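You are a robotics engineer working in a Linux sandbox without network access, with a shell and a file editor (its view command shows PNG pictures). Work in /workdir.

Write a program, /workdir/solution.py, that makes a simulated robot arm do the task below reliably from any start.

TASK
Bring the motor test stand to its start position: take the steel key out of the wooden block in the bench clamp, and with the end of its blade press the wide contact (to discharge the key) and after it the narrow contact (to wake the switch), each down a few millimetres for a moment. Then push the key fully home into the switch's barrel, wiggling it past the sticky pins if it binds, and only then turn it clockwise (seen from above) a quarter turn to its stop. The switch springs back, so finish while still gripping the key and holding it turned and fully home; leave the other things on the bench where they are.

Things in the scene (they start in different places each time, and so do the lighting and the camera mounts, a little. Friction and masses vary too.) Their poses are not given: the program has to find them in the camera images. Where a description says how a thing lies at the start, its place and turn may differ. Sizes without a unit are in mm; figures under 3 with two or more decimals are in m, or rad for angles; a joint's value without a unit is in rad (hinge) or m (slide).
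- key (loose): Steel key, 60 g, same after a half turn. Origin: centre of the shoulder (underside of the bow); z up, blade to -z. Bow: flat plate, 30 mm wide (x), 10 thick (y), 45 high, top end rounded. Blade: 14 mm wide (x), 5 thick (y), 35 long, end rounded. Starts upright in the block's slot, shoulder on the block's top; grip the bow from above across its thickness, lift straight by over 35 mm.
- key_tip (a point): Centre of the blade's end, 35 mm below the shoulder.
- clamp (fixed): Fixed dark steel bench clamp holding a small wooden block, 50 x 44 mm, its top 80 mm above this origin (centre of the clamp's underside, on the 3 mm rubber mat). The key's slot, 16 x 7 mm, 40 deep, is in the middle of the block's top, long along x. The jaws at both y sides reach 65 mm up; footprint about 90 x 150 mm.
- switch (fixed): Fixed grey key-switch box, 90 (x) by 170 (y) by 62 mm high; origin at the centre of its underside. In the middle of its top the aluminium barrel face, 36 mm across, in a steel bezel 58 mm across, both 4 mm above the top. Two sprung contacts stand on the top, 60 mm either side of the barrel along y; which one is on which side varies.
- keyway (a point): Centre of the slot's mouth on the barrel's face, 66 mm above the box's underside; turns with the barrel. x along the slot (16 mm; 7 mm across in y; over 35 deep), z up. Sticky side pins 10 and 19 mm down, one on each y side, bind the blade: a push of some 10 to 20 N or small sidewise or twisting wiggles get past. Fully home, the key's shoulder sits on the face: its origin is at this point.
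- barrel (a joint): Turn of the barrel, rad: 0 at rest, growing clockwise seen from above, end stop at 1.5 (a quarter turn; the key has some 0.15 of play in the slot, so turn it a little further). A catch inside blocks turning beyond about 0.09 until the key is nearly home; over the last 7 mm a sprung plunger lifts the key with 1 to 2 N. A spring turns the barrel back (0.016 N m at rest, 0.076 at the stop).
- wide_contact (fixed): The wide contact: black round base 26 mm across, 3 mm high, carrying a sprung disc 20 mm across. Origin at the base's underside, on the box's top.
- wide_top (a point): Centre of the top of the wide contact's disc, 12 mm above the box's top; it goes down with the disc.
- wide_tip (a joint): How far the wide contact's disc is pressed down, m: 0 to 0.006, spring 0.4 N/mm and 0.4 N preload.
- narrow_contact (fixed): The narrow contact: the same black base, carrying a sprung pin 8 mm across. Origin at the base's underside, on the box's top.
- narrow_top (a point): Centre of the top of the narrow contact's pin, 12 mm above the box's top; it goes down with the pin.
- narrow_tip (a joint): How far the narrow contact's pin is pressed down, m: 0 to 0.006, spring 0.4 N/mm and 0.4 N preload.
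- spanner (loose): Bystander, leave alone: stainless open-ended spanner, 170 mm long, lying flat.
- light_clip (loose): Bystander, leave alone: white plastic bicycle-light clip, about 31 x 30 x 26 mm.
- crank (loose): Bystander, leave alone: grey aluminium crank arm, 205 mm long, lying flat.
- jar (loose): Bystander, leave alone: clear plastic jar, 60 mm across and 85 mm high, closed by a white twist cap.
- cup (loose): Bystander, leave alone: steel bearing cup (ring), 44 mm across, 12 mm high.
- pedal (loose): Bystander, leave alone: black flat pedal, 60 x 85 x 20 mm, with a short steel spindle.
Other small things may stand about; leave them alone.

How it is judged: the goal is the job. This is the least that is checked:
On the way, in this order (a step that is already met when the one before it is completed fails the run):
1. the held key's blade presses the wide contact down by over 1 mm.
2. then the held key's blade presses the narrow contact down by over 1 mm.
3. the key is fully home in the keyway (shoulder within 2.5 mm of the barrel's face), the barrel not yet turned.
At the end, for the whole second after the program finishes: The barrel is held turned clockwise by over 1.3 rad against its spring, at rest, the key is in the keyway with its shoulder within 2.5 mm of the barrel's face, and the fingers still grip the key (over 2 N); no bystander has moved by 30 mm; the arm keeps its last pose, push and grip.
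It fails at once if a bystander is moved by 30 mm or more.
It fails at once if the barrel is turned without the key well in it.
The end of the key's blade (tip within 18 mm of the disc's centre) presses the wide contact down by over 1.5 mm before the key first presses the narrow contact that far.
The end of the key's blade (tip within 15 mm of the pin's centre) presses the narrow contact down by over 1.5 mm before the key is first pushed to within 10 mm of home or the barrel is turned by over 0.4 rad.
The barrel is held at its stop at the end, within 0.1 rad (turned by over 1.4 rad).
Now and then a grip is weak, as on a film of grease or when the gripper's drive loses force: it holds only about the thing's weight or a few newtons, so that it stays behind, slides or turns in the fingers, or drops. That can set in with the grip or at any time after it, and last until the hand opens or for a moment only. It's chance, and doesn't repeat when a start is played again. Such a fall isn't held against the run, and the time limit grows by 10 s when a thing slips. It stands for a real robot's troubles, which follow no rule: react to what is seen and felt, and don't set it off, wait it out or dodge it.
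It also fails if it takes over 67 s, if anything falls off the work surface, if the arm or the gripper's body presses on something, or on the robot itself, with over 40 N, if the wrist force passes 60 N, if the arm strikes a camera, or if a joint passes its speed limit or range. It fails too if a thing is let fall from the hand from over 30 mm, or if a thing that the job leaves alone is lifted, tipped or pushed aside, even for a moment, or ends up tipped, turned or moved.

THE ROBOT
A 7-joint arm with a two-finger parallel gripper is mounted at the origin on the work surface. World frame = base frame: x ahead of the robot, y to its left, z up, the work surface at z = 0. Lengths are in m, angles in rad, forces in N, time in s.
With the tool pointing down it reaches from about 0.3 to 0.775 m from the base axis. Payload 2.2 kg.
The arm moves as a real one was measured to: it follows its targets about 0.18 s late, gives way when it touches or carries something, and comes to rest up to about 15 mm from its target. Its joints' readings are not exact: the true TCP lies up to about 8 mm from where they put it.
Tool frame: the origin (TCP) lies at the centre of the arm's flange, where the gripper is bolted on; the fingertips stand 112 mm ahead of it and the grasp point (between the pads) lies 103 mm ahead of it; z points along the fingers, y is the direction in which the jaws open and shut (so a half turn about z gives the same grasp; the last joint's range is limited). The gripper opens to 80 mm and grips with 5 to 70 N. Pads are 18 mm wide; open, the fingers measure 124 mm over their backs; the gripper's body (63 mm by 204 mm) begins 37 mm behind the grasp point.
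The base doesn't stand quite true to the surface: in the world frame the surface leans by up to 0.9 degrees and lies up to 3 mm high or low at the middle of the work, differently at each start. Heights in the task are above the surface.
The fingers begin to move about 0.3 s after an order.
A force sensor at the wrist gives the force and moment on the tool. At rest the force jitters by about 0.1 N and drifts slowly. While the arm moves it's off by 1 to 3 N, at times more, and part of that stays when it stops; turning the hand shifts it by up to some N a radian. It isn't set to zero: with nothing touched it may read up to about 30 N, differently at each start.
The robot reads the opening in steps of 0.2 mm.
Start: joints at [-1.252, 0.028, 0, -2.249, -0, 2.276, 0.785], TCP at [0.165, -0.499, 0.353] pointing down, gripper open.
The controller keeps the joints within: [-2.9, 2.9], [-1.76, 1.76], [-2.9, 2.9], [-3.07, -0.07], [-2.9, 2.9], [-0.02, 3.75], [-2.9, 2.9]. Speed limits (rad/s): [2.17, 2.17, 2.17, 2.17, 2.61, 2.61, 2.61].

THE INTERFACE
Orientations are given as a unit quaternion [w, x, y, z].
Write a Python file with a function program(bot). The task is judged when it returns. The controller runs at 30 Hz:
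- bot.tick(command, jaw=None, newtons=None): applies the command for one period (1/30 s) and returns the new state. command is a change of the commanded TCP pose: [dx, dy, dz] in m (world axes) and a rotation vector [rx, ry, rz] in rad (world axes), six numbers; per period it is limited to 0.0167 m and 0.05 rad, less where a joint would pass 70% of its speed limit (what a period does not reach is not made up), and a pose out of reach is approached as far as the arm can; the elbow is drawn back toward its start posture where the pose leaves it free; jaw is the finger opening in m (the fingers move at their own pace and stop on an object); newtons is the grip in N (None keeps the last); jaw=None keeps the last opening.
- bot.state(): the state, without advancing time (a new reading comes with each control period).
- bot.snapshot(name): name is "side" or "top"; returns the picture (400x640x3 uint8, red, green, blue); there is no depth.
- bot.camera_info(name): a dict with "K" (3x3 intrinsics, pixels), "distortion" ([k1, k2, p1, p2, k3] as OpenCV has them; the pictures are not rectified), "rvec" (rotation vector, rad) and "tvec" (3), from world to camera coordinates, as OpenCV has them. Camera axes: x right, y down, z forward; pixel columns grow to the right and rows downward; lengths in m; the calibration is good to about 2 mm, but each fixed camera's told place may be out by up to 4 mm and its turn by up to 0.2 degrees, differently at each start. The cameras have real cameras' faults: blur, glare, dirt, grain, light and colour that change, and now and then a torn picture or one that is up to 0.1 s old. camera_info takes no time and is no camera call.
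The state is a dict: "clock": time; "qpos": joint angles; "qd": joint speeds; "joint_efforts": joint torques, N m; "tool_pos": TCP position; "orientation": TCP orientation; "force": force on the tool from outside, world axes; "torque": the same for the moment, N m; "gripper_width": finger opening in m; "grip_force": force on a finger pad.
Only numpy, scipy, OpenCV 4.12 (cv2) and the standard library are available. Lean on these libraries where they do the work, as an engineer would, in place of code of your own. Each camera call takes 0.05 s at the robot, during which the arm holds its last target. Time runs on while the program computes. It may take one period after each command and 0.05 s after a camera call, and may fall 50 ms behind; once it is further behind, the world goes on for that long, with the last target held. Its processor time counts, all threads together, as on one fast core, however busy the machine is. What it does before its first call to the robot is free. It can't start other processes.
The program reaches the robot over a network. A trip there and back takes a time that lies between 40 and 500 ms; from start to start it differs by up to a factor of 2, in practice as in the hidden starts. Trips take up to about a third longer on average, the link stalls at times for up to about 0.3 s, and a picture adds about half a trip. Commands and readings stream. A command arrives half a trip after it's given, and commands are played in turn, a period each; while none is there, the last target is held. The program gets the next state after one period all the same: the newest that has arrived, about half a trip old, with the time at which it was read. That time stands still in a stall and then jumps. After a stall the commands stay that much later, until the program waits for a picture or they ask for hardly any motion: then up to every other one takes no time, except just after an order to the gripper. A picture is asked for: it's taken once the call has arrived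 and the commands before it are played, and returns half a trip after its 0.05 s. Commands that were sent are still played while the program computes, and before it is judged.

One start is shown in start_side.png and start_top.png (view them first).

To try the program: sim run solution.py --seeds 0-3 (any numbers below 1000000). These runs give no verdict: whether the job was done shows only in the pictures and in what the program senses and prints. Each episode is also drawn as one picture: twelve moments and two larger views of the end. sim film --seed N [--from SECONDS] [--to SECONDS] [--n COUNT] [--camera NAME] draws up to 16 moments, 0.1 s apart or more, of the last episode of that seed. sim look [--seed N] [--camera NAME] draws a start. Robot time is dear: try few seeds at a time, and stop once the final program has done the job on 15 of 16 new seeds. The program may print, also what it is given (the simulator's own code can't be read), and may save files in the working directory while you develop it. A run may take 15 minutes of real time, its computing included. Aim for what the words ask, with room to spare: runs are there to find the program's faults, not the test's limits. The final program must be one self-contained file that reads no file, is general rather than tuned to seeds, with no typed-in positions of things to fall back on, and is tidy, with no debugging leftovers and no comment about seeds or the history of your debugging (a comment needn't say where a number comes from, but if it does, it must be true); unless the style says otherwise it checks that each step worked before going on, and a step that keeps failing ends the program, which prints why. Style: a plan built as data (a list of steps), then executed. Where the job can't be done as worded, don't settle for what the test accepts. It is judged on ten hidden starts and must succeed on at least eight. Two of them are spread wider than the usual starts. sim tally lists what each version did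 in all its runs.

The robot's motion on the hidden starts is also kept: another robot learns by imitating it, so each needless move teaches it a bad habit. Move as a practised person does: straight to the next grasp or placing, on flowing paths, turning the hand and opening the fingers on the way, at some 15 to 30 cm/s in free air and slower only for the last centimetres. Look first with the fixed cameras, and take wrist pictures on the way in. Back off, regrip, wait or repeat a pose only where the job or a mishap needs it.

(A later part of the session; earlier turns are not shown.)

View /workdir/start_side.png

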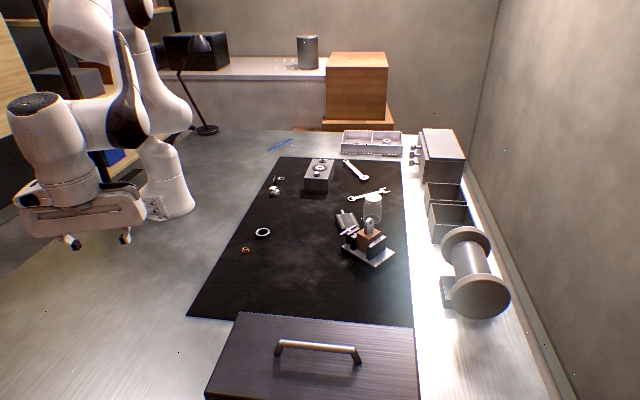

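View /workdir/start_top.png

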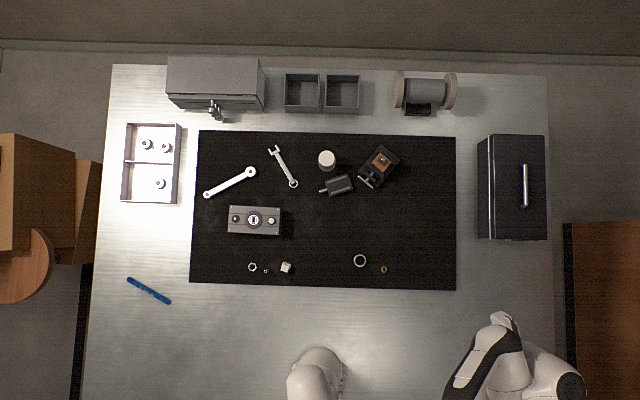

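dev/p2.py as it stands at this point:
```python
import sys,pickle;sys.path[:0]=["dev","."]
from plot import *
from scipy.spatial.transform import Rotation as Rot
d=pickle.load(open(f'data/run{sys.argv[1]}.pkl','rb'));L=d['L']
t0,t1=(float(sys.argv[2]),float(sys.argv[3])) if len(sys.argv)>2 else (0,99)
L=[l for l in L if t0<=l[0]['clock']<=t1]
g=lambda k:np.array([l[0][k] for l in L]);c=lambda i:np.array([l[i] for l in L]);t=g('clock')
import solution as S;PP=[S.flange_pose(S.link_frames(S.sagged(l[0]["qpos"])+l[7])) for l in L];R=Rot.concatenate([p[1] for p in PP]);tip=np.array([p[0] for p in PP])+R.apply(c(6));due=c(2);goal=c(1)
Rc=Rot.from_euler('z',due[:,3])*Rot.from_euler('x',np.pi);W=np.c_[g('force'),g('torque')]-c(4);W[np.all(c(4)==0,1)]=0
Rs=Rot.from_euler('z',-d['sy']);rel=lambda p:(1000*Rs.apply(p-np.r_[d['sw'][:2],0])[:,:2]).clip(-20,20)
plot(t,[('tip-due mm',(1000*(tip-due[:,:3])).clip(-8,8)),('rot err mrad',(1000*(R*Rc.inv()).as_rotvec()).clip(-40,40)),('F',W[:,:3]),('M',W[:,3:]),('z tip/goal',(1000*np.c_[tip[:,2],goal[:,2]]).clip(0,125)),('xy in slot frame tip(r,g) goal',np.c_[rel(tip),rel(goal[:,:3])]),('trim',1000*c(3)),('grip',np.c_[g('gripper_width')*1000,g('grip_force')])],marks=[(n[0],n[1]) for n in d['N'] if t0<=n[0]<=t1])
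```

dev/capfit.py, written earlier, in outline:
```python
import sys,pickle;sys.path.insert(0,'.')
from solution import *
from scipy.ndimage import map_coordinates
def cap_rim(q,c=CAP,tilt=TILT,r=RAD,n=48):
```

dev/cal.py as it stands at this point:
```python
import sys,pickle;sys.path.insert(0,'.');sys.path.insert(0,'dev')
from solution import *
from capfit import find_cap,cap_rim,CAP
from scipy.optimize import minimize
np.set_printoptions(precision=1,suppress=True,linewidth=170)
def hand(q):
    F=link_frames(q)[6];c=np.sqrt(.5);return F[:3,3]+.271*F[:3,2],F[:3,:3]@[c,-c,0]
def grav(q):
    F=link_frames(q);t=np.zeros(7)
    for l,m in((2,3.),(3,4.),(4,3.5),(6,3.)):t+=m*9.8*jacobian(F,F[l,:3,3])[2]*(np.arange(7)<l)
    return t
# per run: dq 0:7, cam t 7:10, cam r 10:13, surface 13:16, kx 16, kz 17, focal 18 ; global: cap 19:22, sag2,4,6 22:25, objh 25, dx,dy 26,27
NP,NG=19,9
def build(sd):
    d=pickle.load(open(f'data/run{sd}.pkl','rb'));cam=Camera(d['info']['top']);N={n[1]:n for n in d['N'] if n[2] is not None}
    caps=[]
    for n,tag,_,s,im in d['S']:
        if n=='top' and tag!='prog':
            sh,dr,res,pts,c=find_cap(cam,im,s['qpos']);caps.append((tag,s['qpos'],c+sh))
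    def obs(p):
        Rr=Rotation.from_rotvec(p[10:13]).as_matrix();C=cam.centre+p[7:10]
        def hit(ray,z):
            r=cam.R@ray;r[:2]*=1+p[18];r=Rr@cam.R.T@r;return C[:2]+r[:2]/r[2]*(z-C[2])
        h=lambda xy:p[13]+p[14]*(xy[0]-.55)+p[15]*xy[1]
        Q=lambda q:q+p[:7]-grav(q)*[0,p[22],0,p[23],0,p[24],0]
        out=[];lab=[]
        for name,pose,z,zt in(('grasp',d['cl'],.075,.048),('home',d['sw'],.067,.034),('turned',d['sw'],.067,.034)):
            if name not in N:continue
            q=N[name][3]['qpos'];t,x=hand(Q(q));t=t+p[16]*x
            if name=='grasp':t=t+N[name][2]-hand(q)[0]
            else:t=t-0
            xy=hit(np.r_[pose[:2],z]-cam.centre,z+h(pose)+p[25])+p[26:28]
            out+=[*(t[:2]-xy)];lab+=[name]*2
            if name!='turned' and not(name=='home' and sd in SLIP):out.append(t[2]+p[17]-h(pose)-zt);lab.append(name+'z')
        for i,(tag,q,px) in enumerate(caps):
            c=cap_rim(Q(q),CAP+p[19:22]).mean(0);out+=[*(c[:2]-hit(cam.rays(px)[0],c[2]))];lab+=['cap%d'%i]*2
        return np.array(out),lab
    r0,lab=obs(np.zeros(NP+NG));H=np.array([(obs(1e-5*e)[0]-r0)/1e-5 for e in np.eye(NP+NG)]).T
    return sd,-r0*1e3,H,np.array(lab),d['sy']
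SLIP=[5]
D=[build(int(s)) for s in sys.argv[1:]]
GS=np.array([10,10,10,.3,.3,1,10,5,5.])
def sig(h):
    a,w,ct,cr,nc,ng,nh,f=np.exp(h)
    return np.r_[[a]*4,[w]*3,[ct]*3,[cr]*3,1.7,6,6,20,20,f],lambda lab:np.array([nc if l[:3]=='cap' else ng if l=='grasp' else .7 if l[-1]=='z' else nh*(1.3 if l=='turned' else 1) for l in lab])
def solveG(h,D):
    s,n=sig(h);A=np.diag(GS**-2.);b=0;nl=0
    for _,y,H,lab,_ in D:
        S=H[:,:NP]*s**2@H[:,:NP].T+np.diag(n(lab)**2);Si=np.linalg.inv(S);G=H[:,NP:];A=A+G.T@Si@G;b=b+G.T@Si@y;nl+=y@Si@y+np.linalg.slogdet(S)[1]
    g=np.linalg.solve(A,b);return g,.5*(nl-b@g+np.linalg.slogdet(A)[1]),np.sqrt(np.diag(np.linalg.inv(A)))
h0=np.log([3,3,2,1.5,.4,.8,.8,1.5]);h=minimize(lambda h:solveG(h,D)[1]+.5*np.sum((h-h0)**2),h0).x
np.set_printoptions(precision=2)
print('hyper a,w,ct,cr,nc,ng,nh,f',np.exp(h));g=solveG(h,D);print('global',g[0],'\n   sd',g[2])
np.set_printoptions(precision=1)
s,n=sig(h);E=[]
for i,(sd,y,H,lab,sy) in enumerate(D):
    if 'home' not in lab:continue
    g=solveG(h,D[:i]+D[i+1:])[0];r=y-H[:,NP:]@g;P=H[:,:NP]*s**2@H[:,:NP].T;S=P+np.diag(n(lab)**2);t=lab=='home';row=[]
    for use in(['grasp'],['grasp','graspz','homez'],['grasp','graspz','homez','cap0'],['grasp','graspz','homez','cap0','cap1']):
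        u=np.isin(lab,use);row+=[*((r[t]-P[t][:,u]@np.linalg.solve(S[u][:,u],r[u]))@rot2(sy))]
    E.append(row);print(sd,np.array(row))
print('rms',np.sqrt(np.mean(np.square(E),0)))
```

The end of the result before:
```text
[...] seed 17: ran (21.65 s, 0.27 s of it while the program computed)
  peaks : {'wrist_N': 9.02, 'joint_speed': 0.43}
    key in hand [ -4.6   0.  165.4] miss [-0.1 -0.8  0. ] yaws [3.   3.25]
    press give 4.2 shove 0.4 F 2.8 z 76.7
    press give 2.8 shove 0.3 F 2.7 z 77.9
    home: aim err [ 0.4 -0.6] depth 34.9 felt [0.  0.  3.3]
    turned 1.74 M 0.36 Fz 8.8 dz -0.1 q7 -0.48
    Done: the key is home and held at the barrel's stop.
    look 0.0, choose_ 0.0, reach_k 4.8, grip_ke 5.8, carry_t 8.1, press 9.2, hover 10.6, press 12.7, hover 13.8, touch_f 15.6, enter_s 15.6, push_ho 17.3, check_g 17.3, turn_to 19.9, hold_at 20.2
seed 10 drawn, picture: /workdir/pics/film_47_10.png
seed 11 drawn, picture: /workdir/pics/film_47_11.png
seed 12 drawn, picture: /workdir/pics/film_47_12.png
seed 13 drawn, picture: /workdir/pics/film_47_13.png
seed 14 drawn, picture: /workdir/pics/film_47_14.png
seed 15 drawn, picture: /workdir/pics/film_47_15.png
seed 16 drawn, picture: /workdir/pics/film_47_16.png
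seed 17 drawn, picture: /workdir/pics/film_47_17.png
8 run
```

```bash
cd /workdir; python3 dev/p2.py 13 4 12; cp /tmp/p.png /tmp/p1.png; python3 dev/p2.py 16 8 21
```

View /tmp/p1.png

View /tmp/p.png

View /workdir/pics/film_47_14.png

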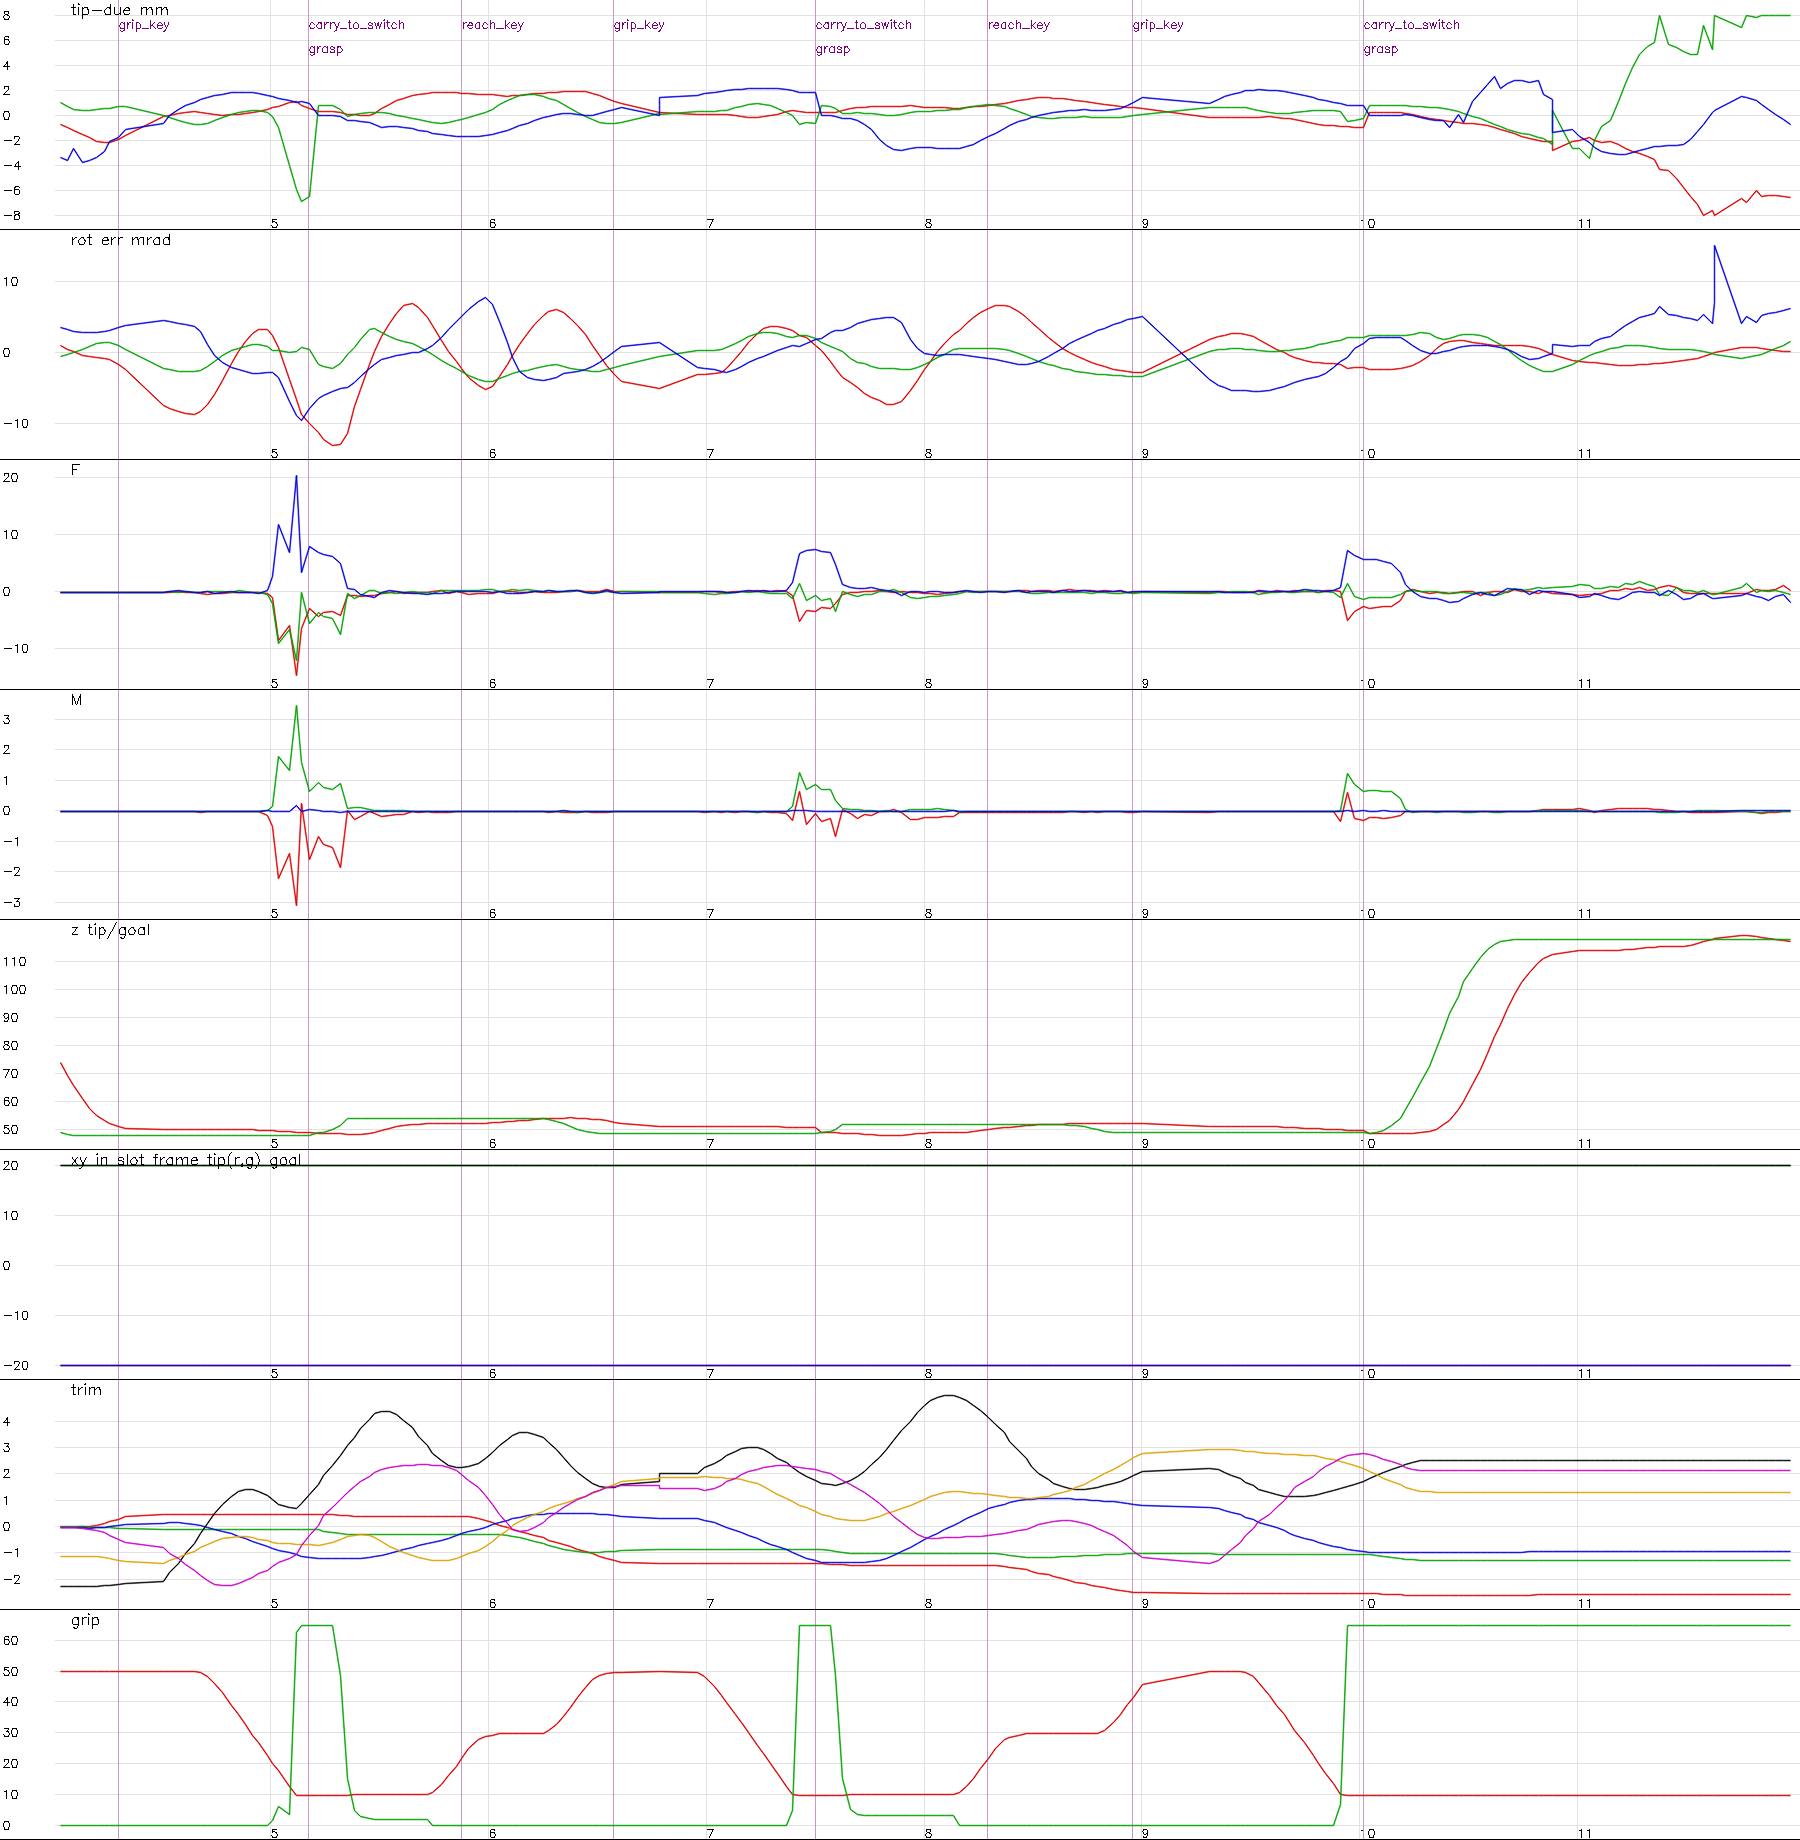

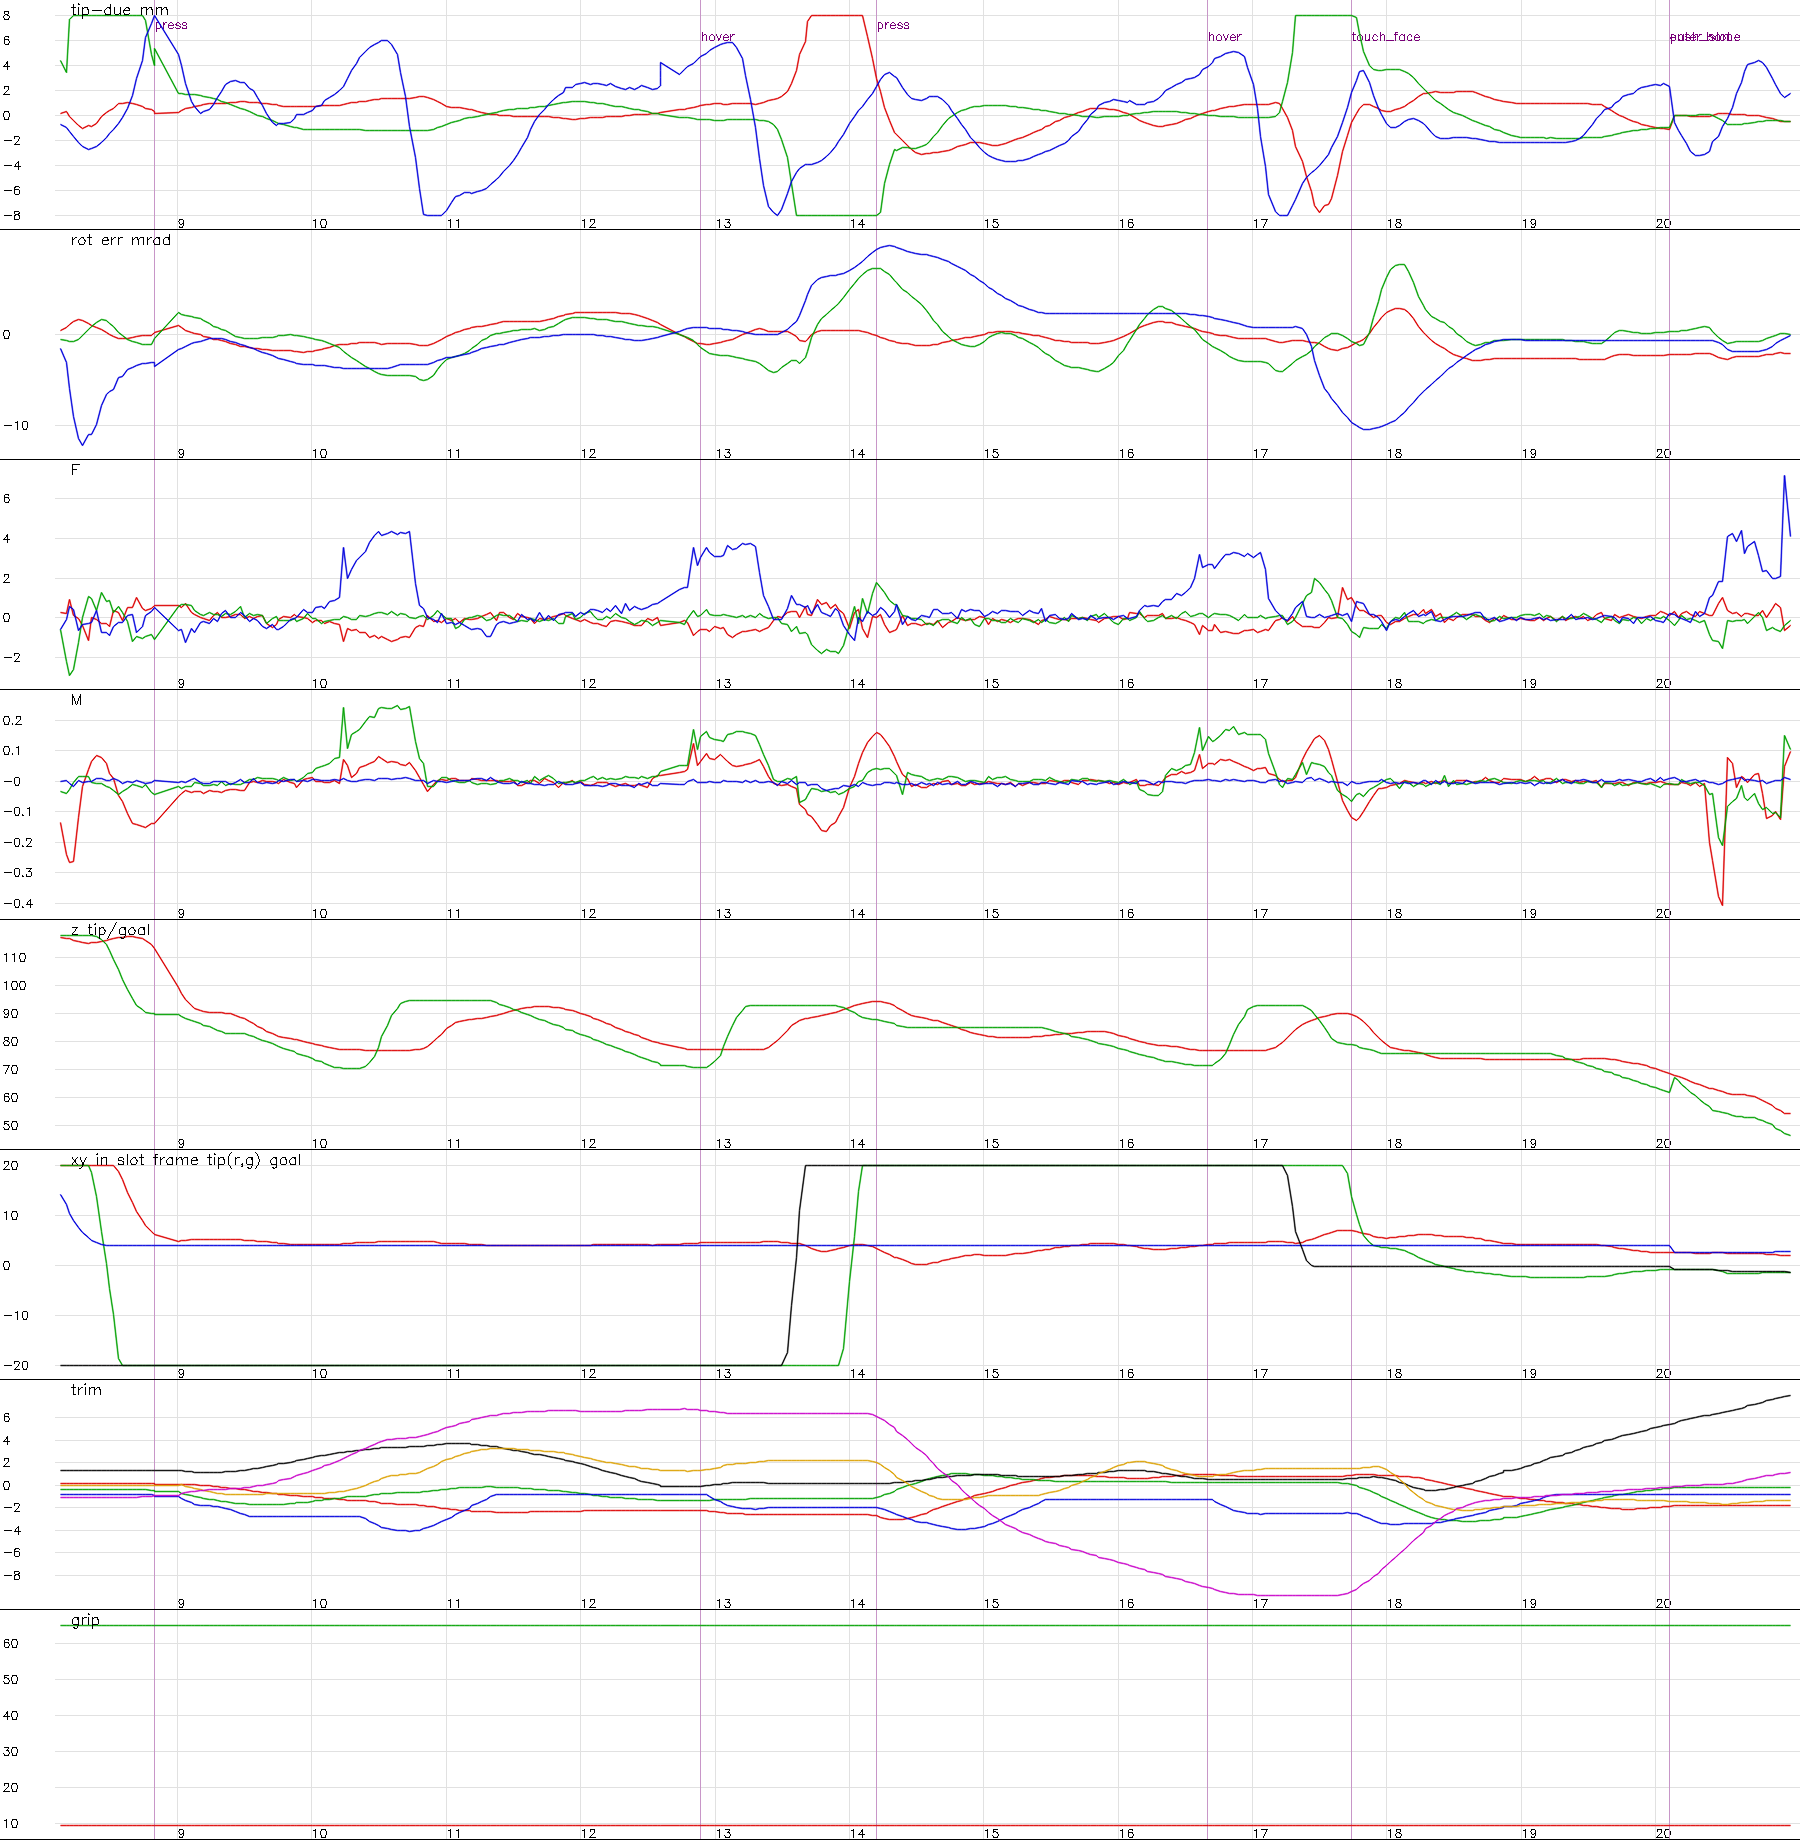

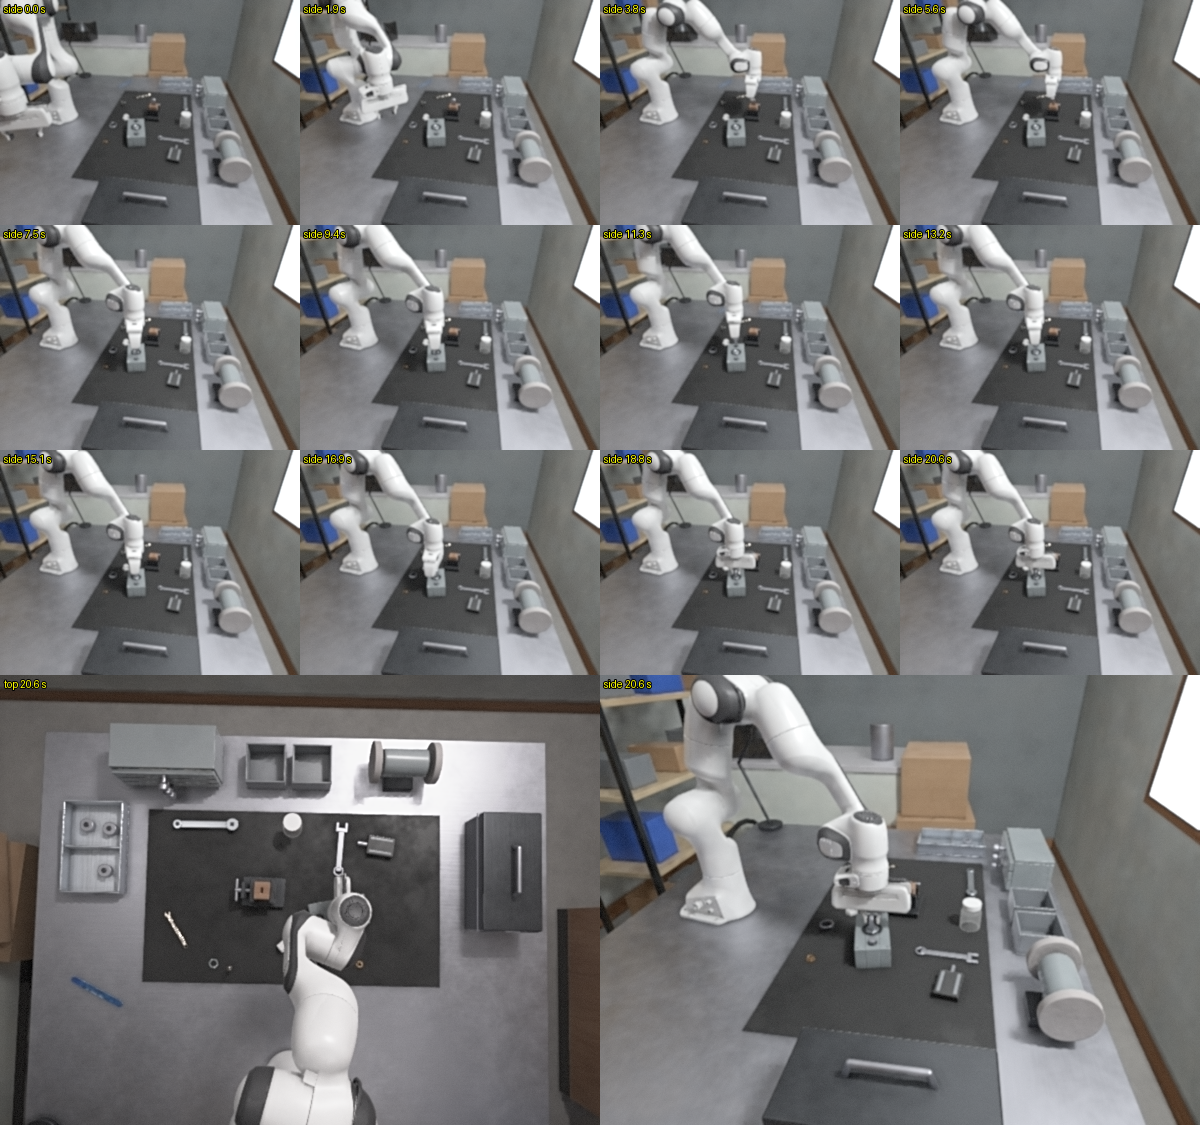

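```bash
cd /workdir; python3 - <<'E'
s=open('dev/cal.py').read()
s=s.replace("open(f'data/run{sd}.pkl','rb')","open(f'data/run{sd}.pkl' if sd>0 else f'data/v1/run{-sd}.pkl','rb')")
s=s.replace("    def obs(p):","    if 'v' in d:caps=caps[-1:]\n    def obs(p):")
s=s.replace("t=t+N[name][2]-hand(q)[0]","t=t+N[name][2]-(0 if 'v' in d else hand(q)[0])").replace("SLIP=[5]","SLIP=[-5]")
s=s.replace(",['grasp','graspz','homez','cap0'],['grasp','graspz','homez','cap0','cap1']",",['grasp','cap0'],['grasp','graspz','homez','cap0']").replace("use in(['grasp'],['grasp','graspz','homez']","use in(['grasp']")
s=s.replace("from capfit import find_cap,cap_rim,CAP","from capfit import find_cap,cap_rim,CAP\nimport os")
s=s.replace("u=np.isin(lab,use);","u=np.isin(lab,use);u[0]=True;")
s=s.replace("GS=np.array([10,10,10,.3,.3,1,10,5,5.])","GS=np.array(eval(os.environ.get('GS','[10,10,10,.3,.3,1,10,5,5.]')))")
open('dev/cal.py','w').write(s)
E
L="-2 -3 -4 -5 -6 -7 -8 -9 1 10 11 12 13 14 15 16 17"; python3 dev/cal.py $L; GS="[10,10,10,.3,.3,1,.01,.01,.01]" python3 dev/cal.py $L | grep -v '^-\?[0-9]'
```

```text
hyper a,w,ct,cr,nc,ng,nh,f [2.06 1.27 2.46 1.19 0.23 1.09 0.49 1.39]
global [-1.31  6.5   2.03  0.04  0.27  0.46 -3.21  1.63 -0.84] 
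   sd [0.72 1.5  0.36 0.03 0.11 0.9  2.63 1.02 0.41]
-2 [-0.9  1.  -1.   0.8 -0.8  1. ]
-3 [ 1.3  1.1  1.4 -0.2  1.6 -0.3]
-4 [-1.5  0.9 -1.5  1.  -1.7  1. ]
-5 [-1.5  0.2 -0.9 -1.2 -0.9 -1.2]
-6 [ 0.8 -0.3 -0.3 -0.4 -0.3 -0.4]
-7 [-2.3 -0.6 -1.   0.3 -0.8 -0.1]
-8 [ 0.7 -0.3  0.2  1.2  0.2  1.2]
-9 [-0.4 -1.5  0.1 -0.8 -0.2 -0.4]
1 [-0.3 -0.5 -0.5  0.1 -0.7  0.3]
10 [ 1.7 -0.8  1.5 -1.8  1.2 -2. ]
11 [3.  1.9 3.6 2.9 3.1 2.6]
12 [0.1 0.1 0.1 0.1 0.3 0.2]
13 [3.2 0.8 3.6 0.6 3.9 0.5]
14 [ 1.  -0.7  0.8 -1.3  0.8 -1.2]
15 [0.6 2.3 0.5 2.  0.9 2.5]
16 [ 1.9 -1.5  1.7 -1.8  1.4 -1.6]
17 [-0.6 -0.3 -0.3  0.6 -0.1  0.9]
rms [1.5 1.1 1.5 1.3 1.5 1.3]
hyper a,w,ct,cr,nc,ng,nh,f [2.21 1.17 2.5  1.12 0.23 1.1  0.48 1.18]
global [-0.84  7.31  2.7   0.05  0.37  1.2  -0.    0.   -0.  ] 
   sd [0.55 1.11 0.18 0.03 0.08 0.79 0.01 0.01 0.01]
rms [1.4 0.8 1.4 1.1 1.4 1.1]
```

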